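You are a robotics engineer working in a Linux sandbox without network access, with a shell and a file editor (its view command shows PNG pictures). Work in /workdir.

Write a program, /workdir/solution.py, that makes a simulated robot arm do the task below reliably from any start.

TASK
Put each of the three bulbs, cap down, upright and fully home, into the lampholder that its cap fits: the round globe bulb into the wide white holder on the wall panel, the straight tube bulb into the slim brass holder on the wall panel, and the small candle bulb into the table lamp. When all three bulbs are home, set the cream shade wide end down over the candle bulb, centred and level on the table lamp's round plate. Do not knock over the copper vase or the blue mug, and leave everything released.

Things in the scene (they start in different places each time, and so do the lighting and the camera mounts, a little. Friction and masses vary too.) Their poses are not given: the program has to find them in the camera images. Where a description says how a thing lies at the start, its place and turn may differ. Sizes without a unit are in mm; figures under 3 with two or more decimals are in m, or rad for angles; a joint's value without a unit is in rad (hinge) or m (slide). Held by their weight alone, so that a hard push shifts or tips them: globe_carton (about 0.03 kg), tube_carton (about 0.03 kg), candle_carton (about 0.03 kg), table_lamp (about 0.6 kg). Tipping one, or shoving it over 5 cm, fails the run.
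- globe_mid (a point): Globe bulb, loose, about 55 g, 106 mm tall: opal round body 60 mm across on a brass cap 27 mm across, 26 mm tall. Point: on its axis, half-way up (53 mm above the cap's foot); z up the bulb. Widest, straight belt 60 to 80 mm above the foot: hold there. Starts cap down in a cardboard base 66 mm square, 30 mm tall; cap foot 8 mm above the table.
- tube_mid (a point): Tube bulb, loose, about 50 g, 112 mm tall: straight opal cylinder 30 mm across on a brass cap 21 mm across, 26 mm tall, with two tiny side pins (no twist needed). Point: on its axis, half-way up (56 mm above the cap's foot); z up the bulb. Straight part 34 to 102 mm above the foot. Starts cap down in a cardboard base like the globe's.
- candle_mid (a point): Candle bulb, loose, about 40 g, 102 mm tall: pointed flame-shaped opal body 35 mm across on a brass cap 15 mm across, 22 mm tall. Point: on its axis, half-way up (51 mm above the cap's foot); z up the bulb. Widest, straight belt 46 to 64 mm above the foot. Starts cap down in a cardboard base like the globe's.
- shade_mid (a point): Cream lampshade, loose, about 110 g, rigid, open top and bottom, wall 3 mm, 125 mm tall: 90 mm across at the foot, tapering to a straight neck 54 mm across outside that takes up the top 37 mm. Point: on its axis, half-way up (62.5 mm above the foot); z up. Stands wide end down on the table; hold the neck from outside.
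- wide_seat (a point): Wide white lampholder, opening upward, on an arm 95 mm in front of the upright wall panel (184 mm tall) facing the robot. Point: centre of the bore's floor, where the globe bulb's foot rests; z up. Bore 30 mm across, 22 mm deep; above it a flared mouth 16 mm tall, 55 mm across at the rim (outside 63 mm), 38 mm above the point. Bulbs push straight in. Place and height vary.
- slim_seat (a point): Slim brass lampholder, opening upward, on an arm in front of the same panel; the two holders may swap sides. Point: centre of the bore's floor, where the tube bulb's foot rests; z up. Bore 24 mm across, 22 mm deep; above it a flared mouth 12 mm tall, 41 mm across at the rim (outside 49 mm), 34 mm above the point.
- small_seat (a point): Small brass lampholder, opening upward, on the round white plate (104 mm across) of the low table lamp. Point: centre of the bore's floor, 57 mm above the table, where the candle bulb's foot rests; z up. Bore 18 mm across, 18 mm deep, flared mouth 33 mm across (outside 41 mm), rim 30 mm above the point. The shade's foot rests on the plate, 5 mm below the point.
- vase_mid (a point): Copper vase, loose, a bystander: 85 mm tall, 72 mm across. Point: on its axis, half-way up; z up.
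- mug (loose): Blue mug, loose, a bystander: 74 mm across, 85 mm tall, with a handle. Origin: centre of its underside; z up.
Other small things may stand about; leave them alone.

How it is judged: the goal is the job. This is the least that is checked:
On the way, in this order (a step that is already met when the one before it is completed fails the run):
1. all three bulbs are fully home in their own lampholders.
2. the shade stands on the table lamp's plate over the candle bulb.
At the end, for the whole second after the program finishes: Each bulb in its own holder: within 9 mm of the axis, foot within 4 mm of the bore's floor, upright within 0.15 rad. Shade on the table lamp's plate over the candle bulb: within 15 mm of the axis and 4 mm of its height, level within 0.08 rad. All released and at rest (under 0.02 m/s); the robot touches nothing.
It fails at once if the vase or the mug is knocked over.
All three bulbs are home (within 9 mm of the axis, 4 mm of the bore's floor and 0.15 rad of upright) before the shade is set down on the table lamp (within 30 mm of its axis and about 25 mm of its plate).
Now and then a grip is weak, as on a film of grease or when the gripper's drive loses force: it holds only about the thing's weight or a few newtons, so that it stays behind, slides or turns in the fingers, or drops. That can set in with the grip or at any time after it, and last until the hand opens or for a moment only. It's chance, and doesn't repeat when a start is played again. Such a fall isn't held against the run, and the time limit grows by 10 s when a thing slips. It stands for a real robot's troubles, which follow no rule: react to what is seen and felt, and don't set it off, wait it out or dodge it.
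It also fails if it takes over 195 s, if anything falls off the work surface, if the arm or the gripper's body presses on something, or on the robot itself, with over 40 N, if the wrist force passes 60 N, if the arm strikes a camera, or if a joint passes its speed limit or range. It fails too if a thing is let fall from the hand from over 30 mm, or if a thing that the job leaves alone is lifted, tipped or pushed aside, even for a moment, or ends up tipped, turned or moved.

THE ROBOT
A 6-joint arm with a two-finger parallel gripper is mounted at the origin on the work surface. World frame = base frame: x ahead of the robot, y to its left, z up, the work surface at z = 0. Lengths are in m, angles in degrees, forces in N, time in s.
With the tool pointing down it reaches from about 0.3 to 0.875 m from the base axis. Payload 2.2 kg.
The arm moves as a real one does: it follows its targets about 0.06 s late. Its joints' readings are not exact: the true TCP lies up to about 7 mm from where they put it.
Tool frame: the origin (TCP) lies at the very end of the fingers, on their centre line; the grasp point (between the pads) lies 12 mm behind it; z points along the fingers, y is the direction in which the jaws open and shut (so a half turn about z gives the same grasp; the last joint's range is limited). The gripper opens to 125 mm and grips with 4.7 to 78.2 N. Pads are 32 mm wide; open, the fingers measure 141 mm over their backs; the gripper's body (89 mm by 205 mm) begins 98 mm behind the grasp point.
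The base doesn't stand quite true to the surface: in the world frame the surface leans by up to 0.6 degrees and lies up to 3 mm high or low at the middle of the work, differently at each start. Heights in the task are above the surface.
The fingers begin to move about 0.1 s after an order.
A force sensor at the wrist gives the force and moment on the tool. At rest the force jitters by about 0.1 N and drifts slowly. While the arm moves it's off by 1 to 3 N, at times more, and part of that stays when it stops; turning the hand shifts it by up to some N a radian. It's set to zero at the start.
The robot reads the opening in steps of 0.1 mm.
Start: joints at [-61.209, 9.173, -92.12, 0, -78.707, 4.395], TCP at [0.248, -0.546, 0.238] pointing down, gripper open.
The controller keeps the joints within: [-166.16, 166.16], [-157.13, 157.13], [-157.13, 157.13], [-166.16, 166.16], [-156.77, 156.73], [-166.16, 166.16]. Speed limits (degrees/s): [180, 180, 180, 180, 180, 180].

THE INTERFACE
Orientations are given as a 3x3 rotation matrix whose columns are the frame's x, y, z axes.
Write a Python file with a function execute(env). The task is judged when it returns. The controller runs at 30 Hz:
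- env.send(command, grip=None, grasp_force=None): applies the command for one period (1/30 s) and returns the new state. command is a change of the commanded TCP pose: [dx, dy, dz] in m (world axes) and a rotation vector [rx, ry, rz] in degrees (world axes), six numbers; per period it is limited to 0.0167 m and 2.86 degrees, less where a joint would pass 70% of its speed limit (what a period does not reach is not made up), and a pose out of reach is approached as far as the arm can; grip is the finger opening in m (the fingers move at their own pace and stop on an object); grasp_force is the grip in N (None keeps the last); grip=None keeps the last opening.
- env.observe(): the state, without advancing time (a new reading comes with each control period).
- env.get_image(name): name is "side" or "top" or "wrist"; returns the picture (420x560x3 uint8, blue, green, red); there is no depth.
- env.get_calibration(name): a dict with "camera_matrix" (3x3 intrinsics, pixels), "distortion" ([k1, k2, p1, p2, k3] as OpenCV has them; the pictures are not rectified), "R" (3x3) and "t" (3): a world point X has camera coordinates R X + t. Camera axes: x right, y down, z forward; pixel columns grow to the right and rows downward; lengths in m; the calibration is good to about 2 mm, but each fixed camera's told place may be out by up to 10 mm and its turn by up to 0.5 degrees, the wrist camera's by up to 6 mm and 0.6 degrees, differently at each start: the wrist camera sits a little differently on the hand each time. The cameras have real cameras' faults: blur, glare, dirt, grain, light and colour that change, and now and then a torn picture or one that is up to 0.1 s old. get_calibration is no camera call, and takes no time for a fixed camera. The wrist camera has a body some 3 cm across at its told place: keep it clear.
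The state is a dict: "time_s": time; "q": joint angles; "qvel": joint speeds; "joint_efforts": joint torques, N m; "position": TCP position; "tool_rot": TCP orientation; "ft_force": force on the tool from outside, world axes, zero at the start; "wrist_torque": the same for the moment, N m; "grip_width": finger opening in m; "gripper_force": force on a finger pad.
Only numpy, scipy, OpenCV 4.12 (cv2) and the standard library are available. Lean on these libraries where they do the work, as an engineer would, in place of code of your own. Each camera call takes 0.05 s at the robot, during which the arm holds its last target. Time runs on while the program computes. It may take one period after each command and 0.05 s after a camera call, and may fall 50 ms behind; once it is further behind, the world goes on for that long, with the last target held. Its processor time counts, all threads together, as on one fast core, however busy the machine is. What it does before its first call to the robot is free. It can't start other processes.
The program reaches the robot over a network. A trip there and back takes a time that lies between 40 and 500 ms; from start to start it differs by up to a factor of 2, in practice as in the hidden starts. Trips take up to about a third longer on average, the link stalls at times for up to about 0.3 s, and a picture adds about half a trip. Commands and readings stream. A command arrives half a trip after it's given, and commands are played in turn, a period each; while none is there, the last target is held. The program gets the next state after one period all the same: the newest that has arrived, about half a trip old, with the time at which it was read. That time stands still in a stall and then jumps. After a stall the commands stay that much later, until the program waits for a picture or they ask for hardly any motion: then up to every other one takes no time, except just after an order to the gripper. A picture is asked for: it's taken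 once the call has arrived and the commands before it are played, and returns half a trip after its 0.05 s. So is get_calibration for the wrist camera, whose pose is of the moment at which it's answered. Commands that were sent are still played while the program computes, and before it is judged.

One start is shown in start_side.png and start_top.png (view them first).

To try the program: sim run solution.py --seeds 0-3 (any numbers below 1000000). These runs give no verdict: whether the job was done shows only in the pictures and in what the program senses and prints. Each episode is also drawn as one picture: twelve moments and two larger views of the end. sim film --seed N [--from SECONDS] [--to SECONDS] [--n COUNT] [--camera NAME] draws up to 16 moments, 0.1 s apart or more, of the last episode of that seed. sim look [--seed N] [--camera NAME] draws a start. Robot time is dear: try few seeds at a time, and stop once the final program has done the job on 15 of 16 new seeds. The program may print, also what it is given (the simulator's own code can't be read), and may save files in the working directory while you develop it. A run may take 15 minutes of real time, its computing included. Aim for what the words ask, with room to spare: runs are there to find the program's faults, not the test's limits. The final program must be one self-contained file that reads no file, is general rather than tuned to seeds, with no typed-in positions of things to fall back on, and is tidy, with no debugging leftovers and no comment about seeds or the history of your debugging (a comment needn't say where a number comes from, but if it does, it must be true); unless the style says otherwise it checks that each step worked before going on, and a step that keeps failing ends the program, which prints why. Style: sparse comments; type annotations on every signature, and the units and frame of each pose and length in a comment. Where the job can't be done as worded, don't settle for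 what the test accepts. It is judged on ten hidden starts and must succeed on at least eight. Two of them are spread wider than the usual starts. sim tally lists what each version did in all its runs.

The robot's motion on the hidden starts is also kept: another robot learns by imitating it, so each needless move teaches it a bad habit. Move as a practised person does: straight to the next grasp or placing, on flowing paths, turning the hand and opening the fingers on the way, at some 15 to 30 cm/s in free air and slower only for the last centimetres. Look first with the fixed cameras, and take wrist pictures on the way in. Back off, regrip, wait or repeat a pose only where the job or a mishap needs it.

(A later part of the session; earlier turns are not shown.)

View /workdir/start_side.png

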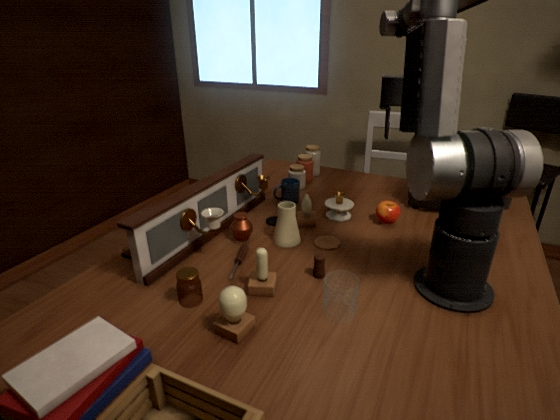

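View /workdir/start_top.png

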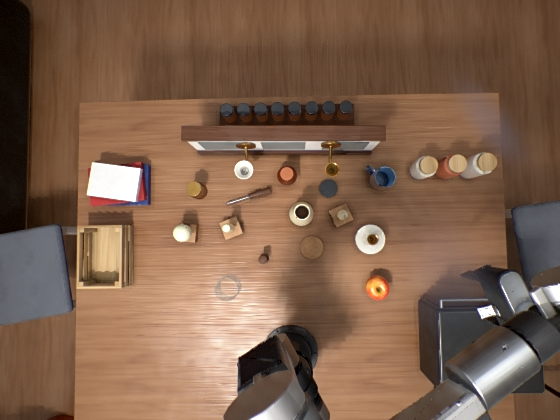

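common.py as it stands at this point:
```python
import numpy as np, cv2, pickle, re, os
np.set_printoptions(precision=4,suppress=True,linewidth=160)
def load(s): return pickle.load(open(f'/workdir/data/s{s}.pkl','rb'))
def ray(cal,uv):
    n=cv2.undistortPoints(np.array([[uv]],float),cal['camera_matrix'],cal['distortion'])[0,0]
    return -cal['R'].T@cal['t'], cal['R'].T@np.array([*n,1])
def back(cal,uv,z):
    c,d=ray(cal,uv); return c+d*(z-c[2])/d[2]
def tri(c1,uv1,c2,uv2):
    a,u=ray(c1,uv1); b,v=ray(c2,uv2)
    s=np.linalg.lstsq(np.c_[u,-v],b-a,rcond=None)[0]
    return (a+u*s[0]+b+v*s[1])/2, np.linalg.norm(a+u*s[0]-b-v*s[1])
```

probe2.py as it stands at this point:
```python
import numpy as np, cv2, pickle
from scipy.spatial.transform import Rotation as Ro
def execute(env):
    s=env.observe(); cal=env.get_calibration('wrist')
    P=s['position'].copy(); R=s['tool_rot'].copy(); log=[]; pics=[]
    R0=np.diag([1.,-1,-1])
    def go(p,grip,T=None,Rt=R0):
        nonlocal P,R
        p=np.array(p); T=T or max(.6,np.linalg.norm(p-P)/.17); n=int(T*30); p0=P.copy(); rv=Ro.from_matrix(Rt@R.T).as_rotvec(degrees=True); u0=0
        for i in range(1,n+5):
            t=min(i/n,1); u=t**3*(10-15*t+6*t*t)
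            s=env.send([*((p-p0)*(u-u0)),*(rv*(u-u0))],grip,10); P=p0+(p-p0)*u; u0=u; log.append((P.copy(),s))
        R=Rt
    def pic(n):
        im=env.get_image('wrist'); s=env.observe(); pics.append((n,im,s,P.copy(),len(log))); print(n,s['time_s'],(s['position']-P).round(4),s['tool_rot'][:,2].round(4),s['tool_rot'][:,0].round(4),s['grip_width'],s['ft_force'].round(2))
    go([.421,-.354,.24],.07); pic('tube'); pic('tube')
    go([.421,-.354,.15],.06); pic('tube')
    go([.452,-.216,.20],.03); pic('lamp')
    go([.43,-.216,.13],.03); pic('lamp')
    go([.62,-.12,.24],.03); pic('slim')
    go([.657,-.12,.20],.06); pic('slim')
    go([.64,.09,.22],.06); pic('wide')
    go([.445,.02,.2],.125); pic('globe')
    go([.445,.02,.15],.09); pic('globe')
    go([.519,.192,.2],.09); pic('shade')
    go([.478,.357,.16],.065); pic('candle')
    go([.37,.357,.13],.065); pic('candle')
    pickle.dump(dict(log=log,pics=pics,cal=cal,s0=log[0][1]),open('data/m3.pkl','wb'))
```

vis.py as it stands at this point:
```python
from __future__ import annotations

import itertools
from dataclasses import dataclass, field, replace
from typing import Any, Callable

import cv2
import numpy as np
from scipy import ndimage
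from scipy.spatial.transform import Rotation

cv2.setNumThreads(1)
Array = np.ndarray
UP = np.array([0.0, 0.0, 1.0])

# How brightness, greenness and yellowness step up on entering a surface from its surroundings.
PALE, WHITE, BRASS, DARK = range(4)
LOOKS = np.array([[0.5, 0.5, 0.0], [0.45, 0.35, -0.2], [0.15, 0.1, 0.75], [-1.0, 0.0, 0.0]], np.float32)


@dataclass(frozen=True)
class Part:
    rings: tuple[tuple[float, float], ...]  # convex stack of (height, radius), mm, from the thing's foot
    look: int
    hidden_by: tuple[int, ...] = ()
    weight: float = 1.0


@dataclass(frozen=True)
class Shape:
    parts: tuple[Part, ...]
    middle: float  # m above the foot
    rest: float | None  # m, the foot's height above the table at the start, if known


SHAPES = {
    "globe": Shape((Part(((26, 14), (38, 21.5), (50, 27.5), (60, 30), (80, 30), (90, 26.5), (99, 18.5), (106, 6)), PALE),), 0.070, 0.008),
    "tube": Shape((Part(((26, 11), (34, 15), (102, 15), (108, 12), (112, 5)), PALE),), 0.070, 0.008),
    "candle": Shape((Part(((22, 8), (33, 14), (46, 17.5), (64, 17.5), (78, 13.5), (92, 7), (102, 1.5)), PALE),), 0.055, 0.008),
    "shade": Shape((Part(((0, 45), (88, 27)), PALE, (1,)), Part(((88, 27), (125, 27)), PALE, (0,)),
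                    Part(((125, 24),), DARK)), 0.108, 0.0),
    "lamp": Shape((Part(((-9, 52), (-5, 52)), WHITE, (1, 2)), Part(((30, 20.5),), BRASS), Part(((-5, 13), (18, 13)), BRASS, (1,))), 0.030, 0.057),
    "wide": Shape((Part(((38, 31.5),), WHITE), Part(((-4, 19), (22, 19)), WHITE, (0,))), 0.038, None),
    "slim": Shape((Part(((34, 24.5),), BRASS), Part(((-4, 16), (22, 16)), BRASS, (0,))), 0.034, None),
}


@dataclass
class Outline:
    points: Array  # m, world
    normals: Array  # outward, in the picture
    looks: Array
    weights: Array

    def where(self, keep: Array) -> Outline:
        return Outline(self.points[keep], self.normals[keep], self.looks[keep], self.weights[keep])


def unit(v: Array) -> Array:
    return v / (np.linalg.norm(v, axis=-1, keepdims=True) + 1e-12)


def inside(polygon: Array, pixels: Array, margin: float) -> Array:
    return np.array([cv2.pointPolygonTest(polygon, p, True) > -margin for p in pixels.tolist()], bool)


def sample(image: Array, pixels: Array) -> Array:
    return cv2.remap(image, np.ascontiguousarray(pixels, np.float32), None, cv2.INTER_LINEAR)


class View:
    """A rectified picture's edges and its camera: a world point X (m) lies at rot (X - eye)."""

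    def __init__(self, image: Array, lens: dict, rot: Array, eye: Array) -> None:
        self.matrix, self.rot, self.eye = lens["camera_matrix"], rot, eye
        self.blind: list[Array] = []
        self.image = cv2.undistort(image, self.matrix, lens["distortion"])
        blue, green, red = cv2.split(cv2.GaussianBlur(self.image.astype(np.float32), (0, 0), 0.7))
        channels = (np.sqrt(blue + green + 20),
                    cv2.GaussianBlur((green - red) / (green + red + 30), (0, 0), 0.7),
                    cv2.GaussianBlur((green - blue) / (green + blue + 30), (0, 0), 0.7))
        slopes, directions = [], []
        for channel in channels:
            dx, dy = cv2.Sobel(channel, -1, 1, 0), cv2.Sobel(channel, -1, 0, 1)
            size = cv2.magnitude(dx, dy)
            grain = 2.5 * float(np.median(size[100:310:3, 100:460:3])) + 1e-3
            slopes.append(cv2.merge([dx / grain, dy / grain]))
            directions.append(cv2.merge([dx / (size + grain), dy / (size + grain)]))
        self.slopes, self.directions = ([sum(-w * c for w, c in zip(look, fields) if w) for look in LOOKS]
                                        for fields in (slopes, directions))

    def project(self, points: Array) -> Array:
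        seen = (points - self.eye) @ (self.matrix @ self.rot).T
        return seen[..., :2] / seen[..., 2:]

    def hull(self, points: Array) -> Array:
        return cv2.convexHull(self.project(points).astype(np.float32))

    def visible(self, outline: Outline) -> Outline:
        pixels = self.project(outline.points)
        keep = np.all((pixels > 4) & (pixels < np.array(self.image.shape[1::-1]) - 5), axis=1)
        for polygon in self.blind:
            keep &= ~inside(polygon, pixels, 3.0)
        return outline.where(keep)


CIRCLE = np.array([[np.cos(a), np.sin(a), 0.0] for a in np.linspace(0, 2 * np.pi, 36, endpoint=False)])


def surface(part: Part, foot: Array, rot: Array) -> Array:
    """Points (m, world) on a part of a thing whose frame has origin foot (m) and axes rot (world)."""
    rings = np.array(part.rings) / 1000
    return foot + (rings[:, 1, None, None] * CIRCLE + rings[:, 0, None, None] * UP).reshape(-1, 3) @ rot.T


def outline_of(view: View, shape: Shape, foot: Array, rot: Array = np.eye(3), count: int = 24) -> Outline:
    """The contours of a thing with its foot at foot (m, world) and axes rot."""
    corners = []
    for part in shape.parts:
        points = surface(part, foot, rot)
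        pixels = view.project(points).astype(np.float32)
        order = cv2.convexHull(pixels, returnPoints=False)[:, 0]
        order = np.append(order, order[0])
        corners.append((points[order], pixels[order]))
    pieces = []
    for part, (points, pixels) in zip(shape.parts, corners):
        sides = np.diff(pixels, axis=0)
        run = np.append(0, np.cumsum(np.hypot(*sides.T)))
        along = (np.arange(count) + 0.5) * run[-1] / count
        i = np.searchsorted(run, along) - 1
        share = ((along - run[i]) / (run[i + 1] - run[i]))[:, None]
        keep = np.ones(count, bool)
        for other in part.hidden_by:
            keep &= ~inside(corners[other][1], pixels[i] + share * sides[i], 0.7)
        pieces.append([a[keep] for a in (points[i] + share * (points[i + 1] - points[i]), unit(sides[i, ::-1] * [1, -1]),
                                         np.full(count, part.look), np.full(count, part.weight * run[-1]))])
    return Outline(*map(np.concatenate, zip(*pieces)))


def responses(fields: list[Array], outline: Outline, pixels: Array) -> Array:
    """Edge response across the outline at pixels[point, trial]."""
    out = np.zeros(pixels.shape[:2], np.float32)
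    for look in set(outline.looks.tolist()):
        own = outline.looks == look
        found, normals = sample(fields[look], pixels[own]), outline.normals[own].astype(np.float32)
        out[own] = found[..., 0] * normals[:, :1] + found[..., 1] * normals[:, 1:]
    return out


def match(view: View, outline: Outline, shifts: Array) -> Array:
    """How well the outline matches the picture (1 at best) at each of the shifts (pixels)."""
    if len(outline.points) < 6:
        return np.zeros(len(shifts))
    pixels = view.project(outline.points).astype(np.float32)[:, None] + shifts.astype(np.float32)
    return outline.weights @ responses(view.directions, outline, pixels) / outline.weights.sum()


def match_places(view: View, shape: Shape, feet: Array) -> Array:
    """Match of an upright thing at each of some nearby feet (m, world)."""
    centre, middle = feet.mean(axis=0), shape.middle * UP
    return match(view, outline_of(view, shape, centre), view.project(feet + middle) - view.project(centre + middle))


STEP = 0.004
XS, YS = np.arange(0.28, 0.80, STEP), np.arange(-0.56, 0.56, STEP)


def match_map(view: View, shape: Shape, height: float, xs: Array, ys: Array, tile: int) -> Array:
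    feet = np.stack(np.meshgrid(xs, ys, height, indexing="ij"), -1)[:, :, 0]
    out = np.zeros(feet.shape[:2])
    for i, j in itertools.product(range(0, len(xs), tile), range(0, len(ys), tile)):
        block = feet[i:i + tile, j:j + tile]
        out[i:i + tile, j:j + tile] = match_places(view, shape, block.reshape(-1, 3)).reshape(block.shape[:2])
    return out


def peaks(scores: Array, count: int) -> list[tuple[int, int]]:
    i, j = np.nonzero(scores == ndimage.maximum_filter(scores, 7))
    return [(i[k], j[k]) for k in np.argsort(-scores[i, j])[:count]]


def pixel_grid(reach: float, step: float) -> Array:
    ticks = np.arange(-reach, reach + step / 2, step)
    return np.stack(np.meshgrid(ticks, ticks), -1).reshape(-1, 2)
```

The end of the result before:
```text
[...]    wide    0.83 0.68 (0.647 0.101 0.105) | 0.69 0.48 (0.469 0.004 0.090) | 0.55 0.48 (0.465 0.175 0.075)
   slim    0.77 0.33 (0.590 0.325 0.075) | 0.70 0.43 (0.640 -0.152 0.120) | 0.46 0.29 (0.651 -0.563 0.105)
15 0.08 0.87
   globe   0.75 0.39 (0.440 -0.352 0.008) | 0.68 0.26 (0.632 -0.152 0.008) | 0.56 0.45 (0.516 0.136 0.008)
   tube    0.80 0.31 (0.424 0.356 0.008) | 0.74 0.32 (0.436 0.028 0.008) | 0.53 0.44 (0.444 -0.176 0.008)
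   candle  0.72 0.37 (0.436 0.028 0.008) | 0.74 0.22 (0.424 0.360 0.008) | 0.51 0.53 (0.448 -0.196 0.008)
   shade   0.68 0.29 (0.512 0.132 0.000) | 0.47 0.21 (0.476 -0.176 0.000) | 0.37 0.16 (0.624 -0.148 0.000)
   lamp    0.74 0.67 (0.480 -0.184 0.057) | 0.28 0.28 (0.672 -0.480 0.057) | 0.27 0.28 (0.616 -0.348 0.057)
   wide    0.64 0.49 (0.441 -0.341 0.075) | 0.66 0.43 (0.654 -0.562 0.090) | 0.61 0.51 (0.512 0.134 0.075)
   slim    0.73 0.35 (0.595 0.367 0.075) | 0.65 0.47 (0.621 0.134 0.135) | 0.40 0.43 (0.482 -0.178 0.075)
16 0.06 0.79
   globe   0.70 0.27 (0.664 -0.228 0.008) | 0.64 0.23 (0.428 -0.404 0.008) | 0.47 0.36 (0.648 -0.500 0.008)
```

```bash
cd /workdir; cat >> vis.py <<'E'


@dataclass
class Fit:
    foot: Array  # m, world
    rot: Array  # world
    rows: Array  # whitened edge equations in (shift m, turn rad about the foot, glow pixels)
    misses: Array
    score: float


GLOW = 0.5  # pixels by which bright edges may seem to spread


def fit_edges(view: View, contour: Callable[[Array, Array], Outline], foot: Array, rot: Array,
              spread: Array, start: Array | None = None) -> Fit:
    """Moves a pose (m, world; spread: its 6 deviations, m and rad) until its contour lies on the picture's edges."""
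    state = np.zeros(7)
    if start is not None:
        state[:len(start)] = start
    prior = np.diag(np.append(spread, GLOW) ** -2.0)
    lens = view.matrix @ view.rot
    for reach in (4.0, 2.5, 2.0):
        place, axes = foot + state[:3], Rotation.from_rotvec(state[3:6]).as_matrix() @ rot
        outline = view.visible(contour(place, axes))
        if len(outline.points) < 12:
            return Fit(foot, rot, np.zeros((0, 7)), np.zeros(0), 0.0)
        pixels, normals = view.project(outline.points), outline.normals
        steps = np.arange(-reach - 0.5, reach + 0.6, 0.5)
        found = responses(view.slopes, outline, pixels[:, None] + steps[:, None] * normals[:, None])
        best = 1 + np.argmax(found[:, 1:-1] * np.exp(-0.5 * (steps[1:-1] / reach) ** 2), axis=1)
        before, peak, after = (found[np.arange(len(best)), best + k] for k in (-1, 0, 1))
        misses = steps[best] + np.clip(0.25 * (after - before) / np.maximum(2 * peak - before - after, 1e-3), -0.5, 0.5)
        trust = np.clip(peak / 2.5, 0, 1)
        depth = (outline.points - view.eye) @ lens[2]
        slope = (normals @ lens[:2] - np.sum(normals * pixels, 1)[:, None] * lens[2]) / depth[:, None]
        rows = np.c_[slope, np.cross(outline.points - place, slope), np.where(outline.looks == DARK, -1.0, outline.looks != BRASS)]
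        misses += rows[:, 6] * -state[6]
        weights, step = trust, np.zeros(7)
        for _ in range(5):
            weighted = rows * weights[:, None]
            step = np.linalg.solve(weighted.T @ weighted + prior, weighted.T @ (misses * weights) - prior @ state)
            weights = trust / np.hypot(1, (misses - rows @ step) / 0.6)
            weights = weights * np.sqrt(weights / (trust + 1e-9))
        state += step
    place, axes = foot + state[:3], Rotation.from_rotvec(state[3:6]).as_matrix() @ rot
    score = match(view, view.visible(contour(place, axes)), np.zeros((1, 2)))[0]
    return Fit(place, axes, rows * weights[:, None], (misses - rows @ step + rows[:, 6] * state[6]) * weights, float(score))


def fit_thing(view: View, shape: Shape, foot: Array, reach: float, spread: Array, rot: Array = np.eye(3)) -> Fit:
    """Finds a thing within reach (m) of foot (m, world) across the line of sight, then fits it."""
    middle = foot + shape.middle * rot[:, 2]
    scale = (middle - view.eye) @ view.rot[2] / view.matrix[0, 0]
    shifts = pixel_grid(round(reach / scale), 1.0)
    shift = shifts[np.argmax(match(view, view.visible(outline_of(view, shape, foot, rot)), shifts))]
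    start = scale * shift @ view.rot[:2]
    sight = middle + start - view.eye
    if abs(unit(sight)[2]) > 0.6:
        start -= sight * start[2] / sight[2]
    return fit_edges(view, lambda f, r: outline_of(view, shape, f, r, 48), foot, rot, spread, start)
E
cat > t2.py <<'E'
from common import *
from vis import *
import time
d=pickle.load(open('data/m3.pkl','rb')); cal=d['cal']; s=load(3)['s1']
Rm=cal['R']@s['tool_rot']; Cm=s['tool_rot'].T@(-cal['R'].T@cal['t']-s['position'])
P=dict(globe=(.444,.02,.008),tube=(.42,-.36,.008),candle=(.476,.364,.008),shade=(.52,.192,0),lamp=(.452,-.216,.057),wide=(.652,.092,.125),slim=(.659,-.121,.115))
tiles=[]
for k,(n,im,s,_,_) in enumerate(d['pics']):
    v=View(im,cal,Rm@s['tool_rot'].T,s['position']+s['tool_rot']@Cm)
    for name,f in P.items():
        f=np.array(f); px=v.project(f+SHAPES[name].middle*UP)
        if not(30<px[0]<530 and 30<px[1]<270): continue
        t=time.time(); r=fit_thing(v,SHAPES[name],f,.02,np.array([.02,.02,.02,1e-4,1e-4,1e-4])); t=time.time()-t
        print(k,name,(r.foot*1000).round(1),round(r.score,2),px.round(),r.misses.std().round(2),round(t,3))
        o=outline_of(v,SHAPES[name],r.foot,count=48); p=v.project(o.points); c=(p.max(0)+p.min(0))/2
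        z=cv2.resize(cv2.getRectSubPix(v.image,(140,140),tuple(c)),None,fx=2,fy=2,interpolation=cv2.INTER_CUBIC)
        for q in p: cv2.circle(z,tuple(((q-c+70)*2-.5).round().astype(int)),0,(255,0,0),2)
        cv2.putText(z,f'{k} {name}',(5,15),0,.5,(0,0,0)); tiles.append(z)
tiles+=[tiles[0]*0]*(-len(tiles)%6)
cv2.imwrite('m0.png',np.vstack([np.hstack(tiles[i:i+6]) for i in range(0,len(tiles),6)]))
E
python3 t2.py | sort -k2,2 -s
```

View /workdir/m0.png

```text
10 candle [467.8 367.5  11.4] 0.61 [120. 248.] 0.22 0.004
11 candle [469.  368.2   8. ] 0.73 [270. 219.] 0.22 0.006
12 candle [467.6 368.1   5.2] 0.63 [269.  95.] 0.19 0.007
3 globe [435.9  31.1  10. ] 0.59 [ 46. 220.] 0.22 0.006
8 globe [437.3  31.7   6.9] 0.79 [278. 213.] 0.22 0.004
9 globe [438.2  31.3   8.7] 0.77 [277. 223.] 0.22 0.004
0 lamp [ 446.7 -198.9   46.3] 0.73 [152. 178.] 0.62 0.01
1 lamp [ 446.4 -198.6   45.5] 0.73 [152. 179.] 0.62 0.01
2 lamp [ 446.  -197.7   45.3] 0.68 [110. 189.] 0.62 0.012
3 lamp [ 447.3 -203.2   51.8] 0.71 [278. 213.] 0.37 0.009
4 lamp [ 448.3 -202.8   51.1] 0.7 [277. 202.] 0.5 0.007
8 lamp [ 445.2 -215.5   33.1] 0.56 [517. 207.] 0.54 0.007
8 shade [509.3 205.1  -5.3] 0.75 [ 83. 136.] 0.41 0.008
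9 shade [510.3 205.2  -4.3] 0.67 [ 43. 132.] 0.29 0.007
10 shade [510.3 202.1  -5.6] 0.76 [278. 216.] 0.62 0.008
11 shade [513.4 200.2  -4.1] 0.79 [486. 176.] 0.46 0.008
5 slim [ 653.3 -109.   118.1] 0.69 [279. 176.] 0.27 0.004
6 slim [ 653.4 -109.   119.2] 0.67 [278. 226.] 0.27 0.005
7 slim [ 653.3 -114.3  110.4] 0.54 [523. 201.] 0.26 0.005
0 tube [ 417.5 -344.5   -0.5] 0.8 [284. 206.] 0.24 0.006
1 tube [ 417.4 -344.5   -0.4] 0.8 [284. 206.] 0.23 0.006
2 tube [ 417.5 -345.1    0.6] 0.79 [284. 224.] 0.27 0.006
3 tube [ 418.5 -345.4    4.7] 0.84 [417. 242.] 0.21 0.005
4 tube [ 420.1 -344.4    6.1] 0.84 [453. 239.] 0.25 0.004
5 wide [644.  101.2 132.2] 0.61 [ 33. 185.] 0.16 0.005
7 wide [645.9 101.2 129.7] 0.78 [274. 212.] 0.2 0.005
10 wide [646.5 102.5 129. ] 0.87 [421.  46.] 0.23 0.005
```

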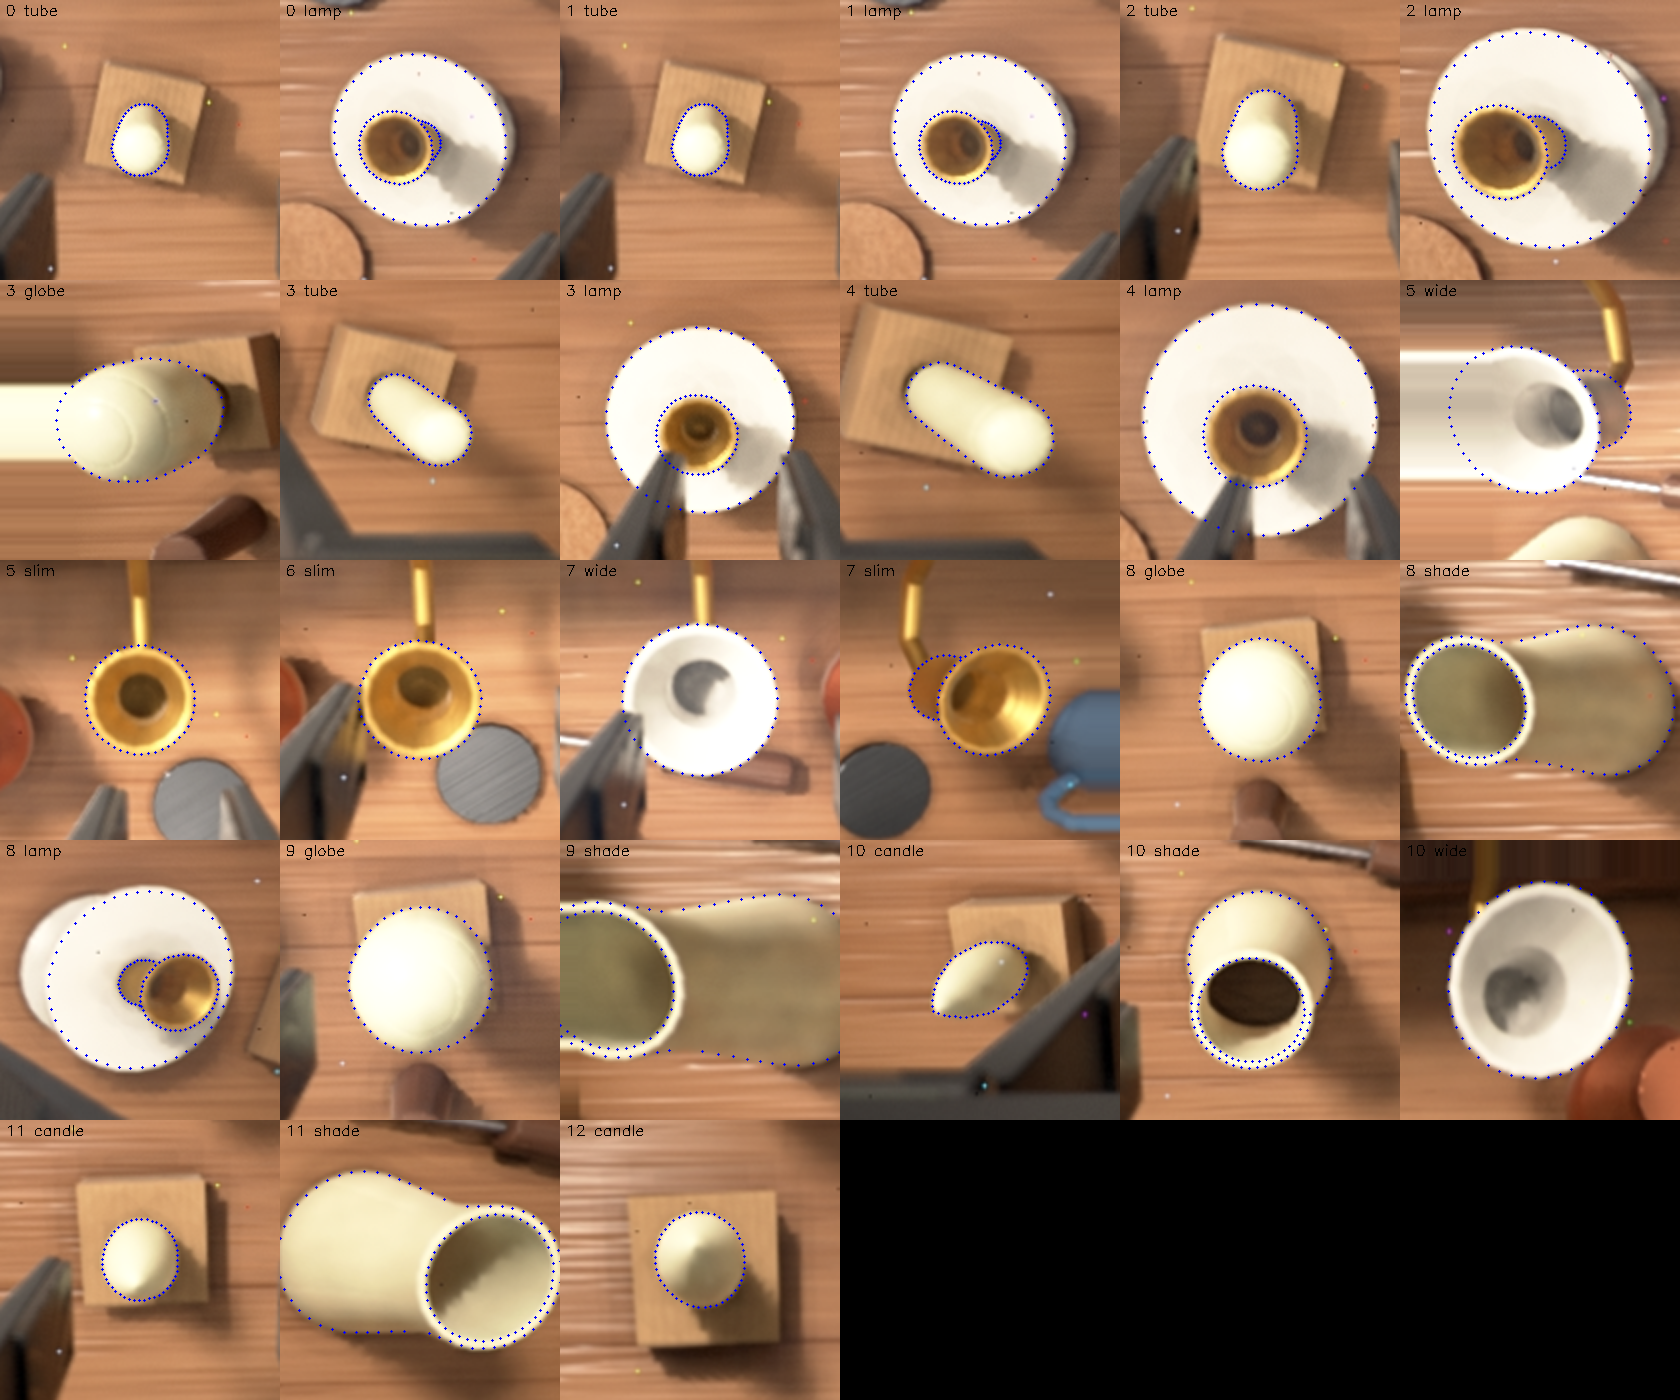

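```bash
cd /workdir; cat > t3.py <<'E'
from common import *
from vis import *
from scipy.optimize import least_squares
d=pickle.load(open('data/m3.pkl','rb')); cal=d['cal']; s=load(3)['s1']
Rm=cal['R']@s['tool_rot']; Cm=s['tool_rot'].T@(-cal['R'].T@cal['t']-s['position'])
def lines(h,p):
    xb,xf,t0,k,dy,zt=p; out=[]
    for s in (-1,1):
        out+=[([-.011,s*(h+dy),zt],[.011,s*(h+dy),zt],s),([-xb,s*(h+dy),-.04],[-xb,s*(h+dy),-.004],s),([xf,s*(h+t0+.004*k),-.004],[xf,s*(h+t0+.07*k),-.07],s)]
    return out
def contour(v,h,p,f,r):
    P=[];N=[]
    for a,b,s in lines(h,p):
        q=f+np.linspace(a,b,14)@r.T; px=v.project(q); t=unit(px[-1]-px[0]); P.append(q); N.append(np.tile(s*np.array([t[1],-t[0]]),(14,1)))
    P=np.vstack(P); return Outline(P,np.vstack(N),np.full(len(P),DARK),np.ones(len(P)))
data=[(3,p[1],p[2]['grip_width']/2) for p in d['pics']]+[(s,load(s)['wrist'],.0625) for s in range(32) if s!=3]
V=[View(im,cal,Rm,Cm) for _,im,_ in data]
p=np.array([.015,.016,.007,.1,0,0])
sp=np.array([.003]*3+[.006]*3)
for it in range(5):
    A=np.diag(1/np.array([.002,.002,.003,.1,.0003,.0005])**2); b=A@(np.array([.015,.016,.007,.1,0,0])-p); res=[]
    obs={}
    for (s,_,h),v in zip(data,V):
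        c=lambda f,r:contour(v,h,p,f,r)
        o=c(np.zeros(3),np.eye(3)); sh=pixel_grid(12,1); k=sh[np.argmax(match(v,o,sh))]
        F=fit_edges(v,c,np.zeros(3),np.eye(3),sp,k@v.rot[:2]*.19/338)
        res.append((s,h,F))
        o=c(F.foot,F.rot); px=v.project(o.points)
        w=np.linalg.norm(F.rows[:,6:],axis=1)
        Jp=np.stack([np.sum((v.project(contour(v,h,p+1e-5*e,F.foot,F.rot).points)-px)*o.normals,1)/1e-5 for e in np.eye(6)],1)*w[:,None]
        x=np.r_[F.foot,Rotation.from_matrix(F.rot).as_rotvec(),0]
        obs.setdefault(s,[]).append((F.rows,Jp,F.misses+F.rows@x))
    for s,o in obs.items():
        J,Jp,r=[np.concatenate(x) for x in zip(*o)]
        M=np.linalg.inv(J.T@J+np.diag(np.r_[sp,.5]**-2.)); 
        A+=Jp.T@Jp-Jp.T@J@M@J.T@Jp; b+=Jp.T@r-Jp.T@J@M@J.T@r
    p=p+np.linalg.solve(A,b); print(p*1000)
for s,h,F in res: print(s,round(h,3),(F.foot*1000).round(1),Rotation.from_matrix(F.rot).as_rotvec(degrees=True).round(2),round(F.score,2),F.misses.std().round(2))
print(np.mean([F.foot for s,h,F in res[12:]],0)*1000)
out=[]
for i in [2,4,8,13,14,15,25,26]:
    v=V[i]; F=res[i][2]; z=cv2.resize(v.image[210:330,110:450],None,fx=2.5,fy=2.5,interpolation=cv2.INTER_CUBIC)
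    for q in v.project(contour(v,data[i][2],p,F.foot,F.rot).points): cv2.circle(z,tuple(((q-[110,210]+.5)*2.5-.5).round().astype(int)),1,(0,255,0),-1)
    out.append(z)
cv2.imwrite('m0.png',np.vstack([np.hstack(out[i:i+2]) for i in range(0,8,2)]))
E
python3 t3.py
```

View /workdir/m0.png

```text
[15.9073 15.3055  5.6851 77.6467 -0.2318 -1.4498]
[15.9791 15.319   6.0829 67.1366 -0.1304 -1.3355]
[16.0624 15.4089  6.1372 61.4648 -0.0733 -1.2488]
[16.0708 15.4217  6.2102 59.0397 -0.0645 -1.2492]
[16.064  15.4132  6.2621 57.9287 -0.0695 -1.2621]
3 0.035 [ 0.8 -0.7 -2.5] [ 0.15 -0.05 -0.07] 0.64 0.23
3 0.035 [ 0.8 -0.7 -2.7] [ 0.14 -0.04 -0.08] 0.64 0.23
3 0.03 [ 0.9 -0.5 -2.2] [ 0.15  0.06 -0.04] 0.48 0.18
3 0.015 [-0.3 -1.  -0.8] [ 0.16  0.04 -0.12] 0.38 0.28
3 0.015 [-0.3 -1.  -1.2] [ 0.19  0.04 -0.15] 0.4 0.25
3 0.015 [ 1.1 -0.2 -1.7] [ 0.2  -0.01  0.05] 0.41 0.21
3 0.03 [ 1.  -0.3 -2.3] [ 0.14  0.   -0.07] 0.25 0.18
3 0.03 [ 1.  -0.4 -2.4] [ 0.12  0.05 -0.09] 0.36 0.18
3 0.063 [ 0.7 -0.9 -3. ] [ 0.12 -0.06 -0.12] 0.75 0.2
3 0.045 [ 0.8 -0.8 -2.9] [ 0.13  0.05 -0.12] 0.63 0.19
3 0.045 [ 0.7 -0.8 -2.4] [ 0.1   0.   -0.12] 0.55 0.15
3 0.033 [ 0.8 -0.6 -2.3] [ 0.16 -0.02 -0.12] 0.55 0.16
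3 0.033 [ 0.6 -0.7 -2.3] [ 0.16 -0.01 -0.07] 0.69 0.19
0 0.062 [-2.7  0.9 -2.5] [ 0.26  0.08 -0.28] 0.76 0.18
1 0.062 [-1.9 -4.7 -1.4] [-0.01 -0.03 -0.02] 0.81 0.24
2 0.062 [-3.9  0.7  0.9] [-0.25  0.08  0.32] 0.72 0.21
4 0.062 [ 1.8 -0.4  4.2] [ 0.04  0.06 -0.12] 0.86 0.18
5 0.062 [5.  0.9 1.5] [-0.19 -0.05  0.33] 0.77 0.18
6 0.062 [ 0.1  1.2 -4.2] [0.01 0.05 0.02] 0.76 0.26
7 0.062 [ 0.2 -1.6 -3.8] [-0.1  -0.13  0.09] 0.71 0.21
8 0.062 [-1.1 -2.3 -1.7] [-0.27 -0.    0.51] 0.8 0.19
9 0.062 [ 0.8  2.  -2.3] [-0.07  0.01  0.15] 0.72 0.23
10 0.062 [-2.7 -4.7  2.4] [ 0.06  0.01 -0.12] 0.85 0.22
11 0.062 [-4.3  1.9  2.3] [-0.27  0.2   0.32] 0.85 0.21
12 0.062 [ 2.5 -1.3 -5.1] [ 0.03 -0.08 -0.03] 0.47 0.17
13 0.062 [ 0.5  2.6 -3. ] [-0.18  0.11  0.2 ] 0.78 0.18
14 0.062 [-1.7  0.5 -1.8] [ 0.1  -0.01 -0.08] 0.56 0.17
15 0.062 [ 0.8 -6.4 -4.7] [ 0.02 -0.11  0.04] 0.53 0.18
16 0.062 [-2.5 -1.3 -3.9] [-0.1  -0.03  0.11] 0.5 0.17
17 0.062 [ 3.9 -1.3 -4.5] [-0.25 -0.02  0.46] 0.82 0.24
18 0.062 [-3.1  0.3 -3.8] [-0.21 -0.02  0.3 ] 0.79 0.26
19 0.062 [-0.  -3.7 -0.9] [0.01 0.04 0.09] 0.54 0.17
20 0.062 [ 0.3 -0.5 -2.7] [ 0.03 -0.11  0.05] 0.84 0.25
21 0.062 [ 2.3 -0.5 -0.9] [-0.07  0.1  -0.04] 0.55 0.18
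22 0.062 [-1.2  0.7 -0.3] [-0.17  0.12  0.17] 0.67 0.19
23 0.062 [-1.5 -0.6 -3.2] [-0.02 -0.16 -0.1 ] 0.42 0.15
24 0.062 [ 5.4 -5.7  1.2] [ 0.01 -0.04 -0.24] 0.88 0.2
25 0.062 [-1.6 -4.7 -1.8] [ 0.18  0.07 -0.16] 0.61 0.14
26 0.062 [-4.  -2.1 -1.4] [-0.22 -0.01  0.41] 0.8 0.23
27 0.062 [1.3 3.5 1.2] [-0.05  0.08  0.02] 0.54 0.12
28 0.062 [ 3.9 -2.9  1.4] [0.01 0.   0.09] 0.45 0.19
29 0.062 [-2.9 -0.2 -3.5] [ 0.06  0.05 -0.13] 0.54 0.22
30 0.062 [-2.1 -0.8  1.3] [ 0.16  0.13 -0.03] 0.47 0.18
31 0.062 [ 3.4  4.5 -0.5] [-0.4   0.01  0.66] 0.82 0.27
[-0.1409 -0.8257 -1.3722]
```

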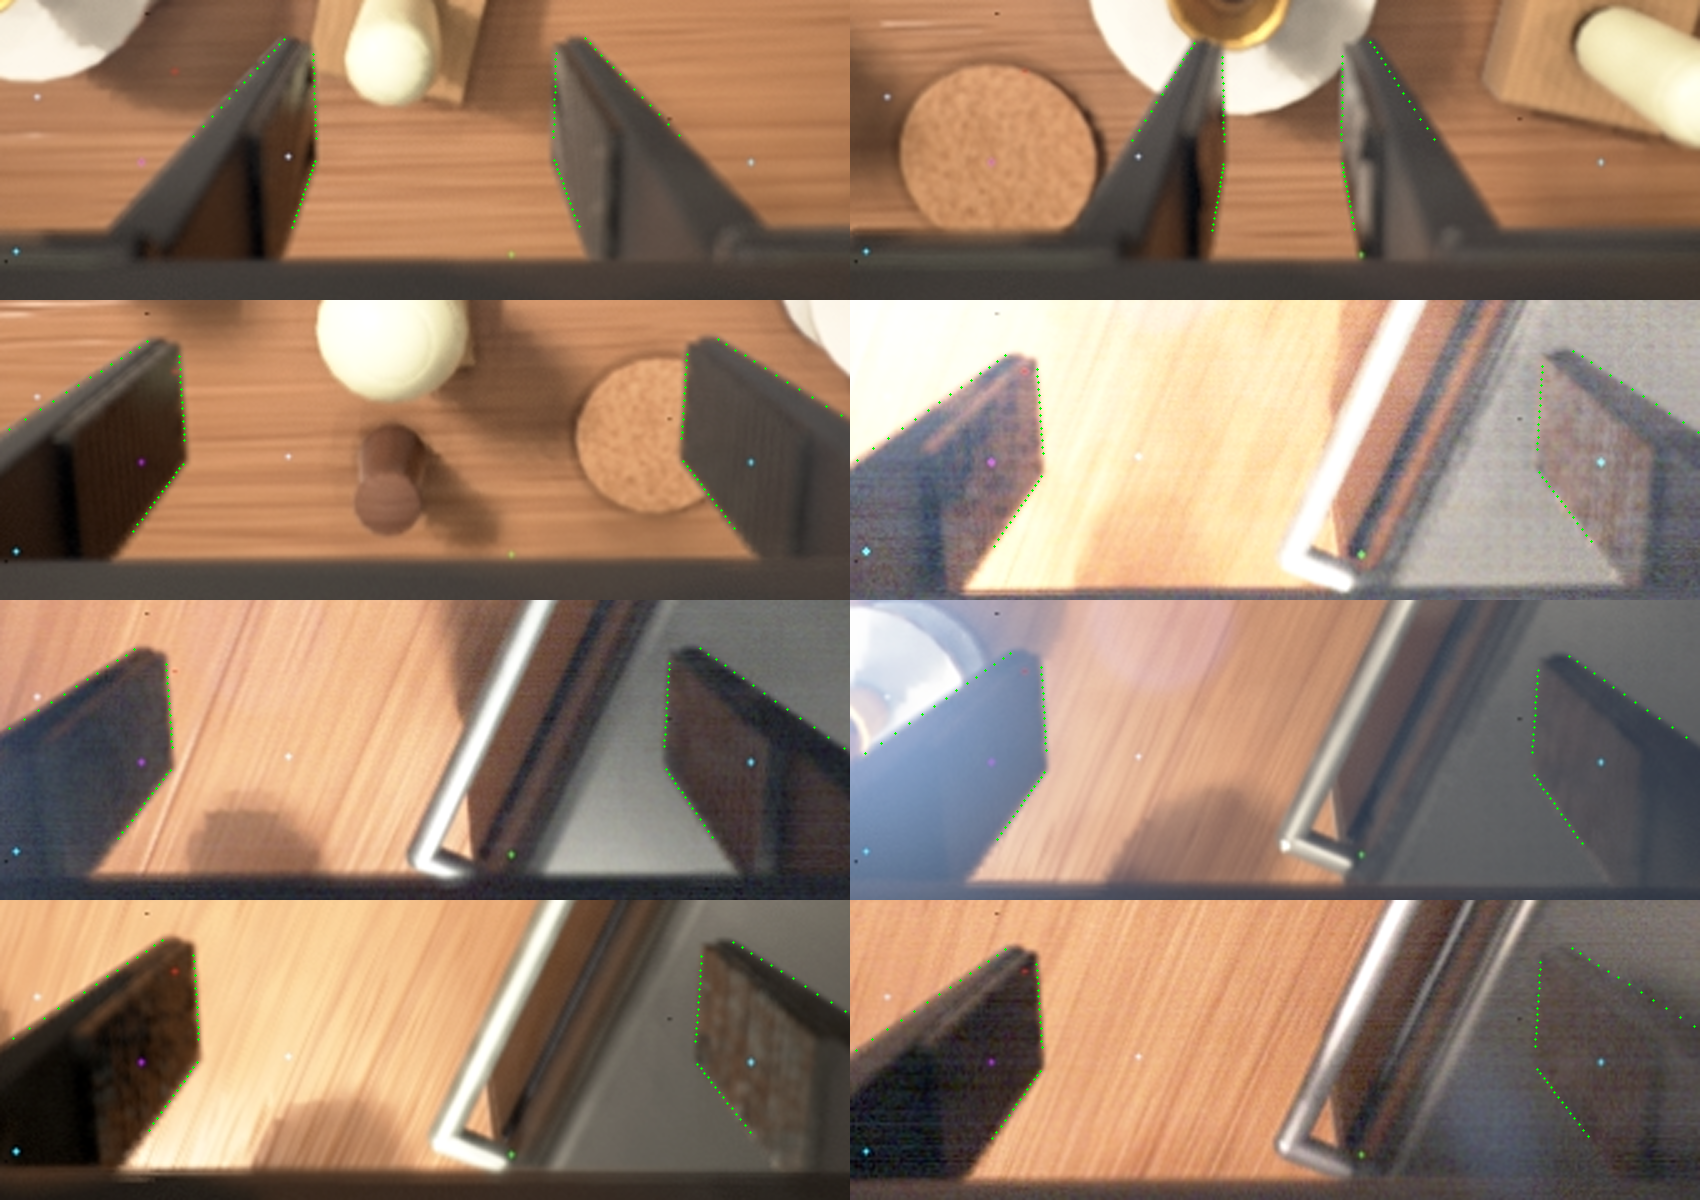

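```bash
cd /workdir; python3 - <<'E'
s=open('vis.py').read()
s=s.replace('Part(((30, 20.5),), BRASS), Part(((-5, 13), (18, 13)), BRASS, (1,))','Part(((30, 19.7),), BRASS), Part(((-5, 12.5), (18, 12.5)), BRASS, (1,))')
s=s.replace('Part(((-9, 52), (-5, 52)), WHITE','Part(((-7, 52), (-5, 52)), WHITE')
s=s.replace('Part(((34, 24.5),), BRASS)','Part(((34, 24),), BRASS)')
open('vis.py','w').write(s)
E
cat > t4.py <<'E'
from common import *
from vis import *
d=pickle.load(open('data/m3.pkl','rb')); cal=d['cal']; s=load(3)['s1']
Rm=cal['R']@s['tool_rot']; Cm=s['tool_rot'].T@(-cal['R'].T@cal['t']-s['position'])
def C(k):
    s=d['pics'][k][2]; R=Rm@s['tool_rot'].T; return dict(cal,R=R,t=-R@(s['position']+s['tool_rot']@Cm))
D=load(3)
for a,b in [((134,583),(218,522)),((211,549),(344,521))]:
    print(tri(D['side_cal'],(130+(a[0]+.5)/2-.5,135+(a[1]-440+.5)/2-.5),D['top_cal'],(150+(b[0]+.5)/2-.5,95+(b[1]-440+.5)/2-.5)))
print(tri(C(5),(228,80),C(7),(450,106)),tri(C(5),(298,77),C(7),(534,101)))
print(tri(C(5),(266,140),C(7),(470,150)))
out=[cv2.resize(load(s)[c][y:y+90,x:x+140],None,fx=6,fy=6,interpolation=cv2.INTER_CUBIC) for s in (3,10,2) for c,y,x in (('top',110,225),('side',160,170))]
cv2.imwrite('m0.png',np.vstack([np.hstack(out[i:i+2]) for i in range(0,6,2)]))
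cv2.imwrite('m1.png',cv2.resize(load(19)['top'],None,fx=2,fy=2))
E
python3 t4.py
```

View /workdir/m0.png

View /workdir/m1.png

```text
(array([0.7406, 0.0958, 0.1353]), np.float64(0.007251171903827095))
(array([ 0.7459, -0.1195,  0.1218]), np.float64(0.003210602218884197))
(array([ 0.7455, -0.071 ,  0.1114]), np.float64(0.0058864507491279625)) (array([ 0.7467, -0.1381,  0.1261]), np.float64(0.0030225852006773024))
(array([ 0.6969, -0.1065,  0.087 ]), np.float64(0.010364989653978895))
```

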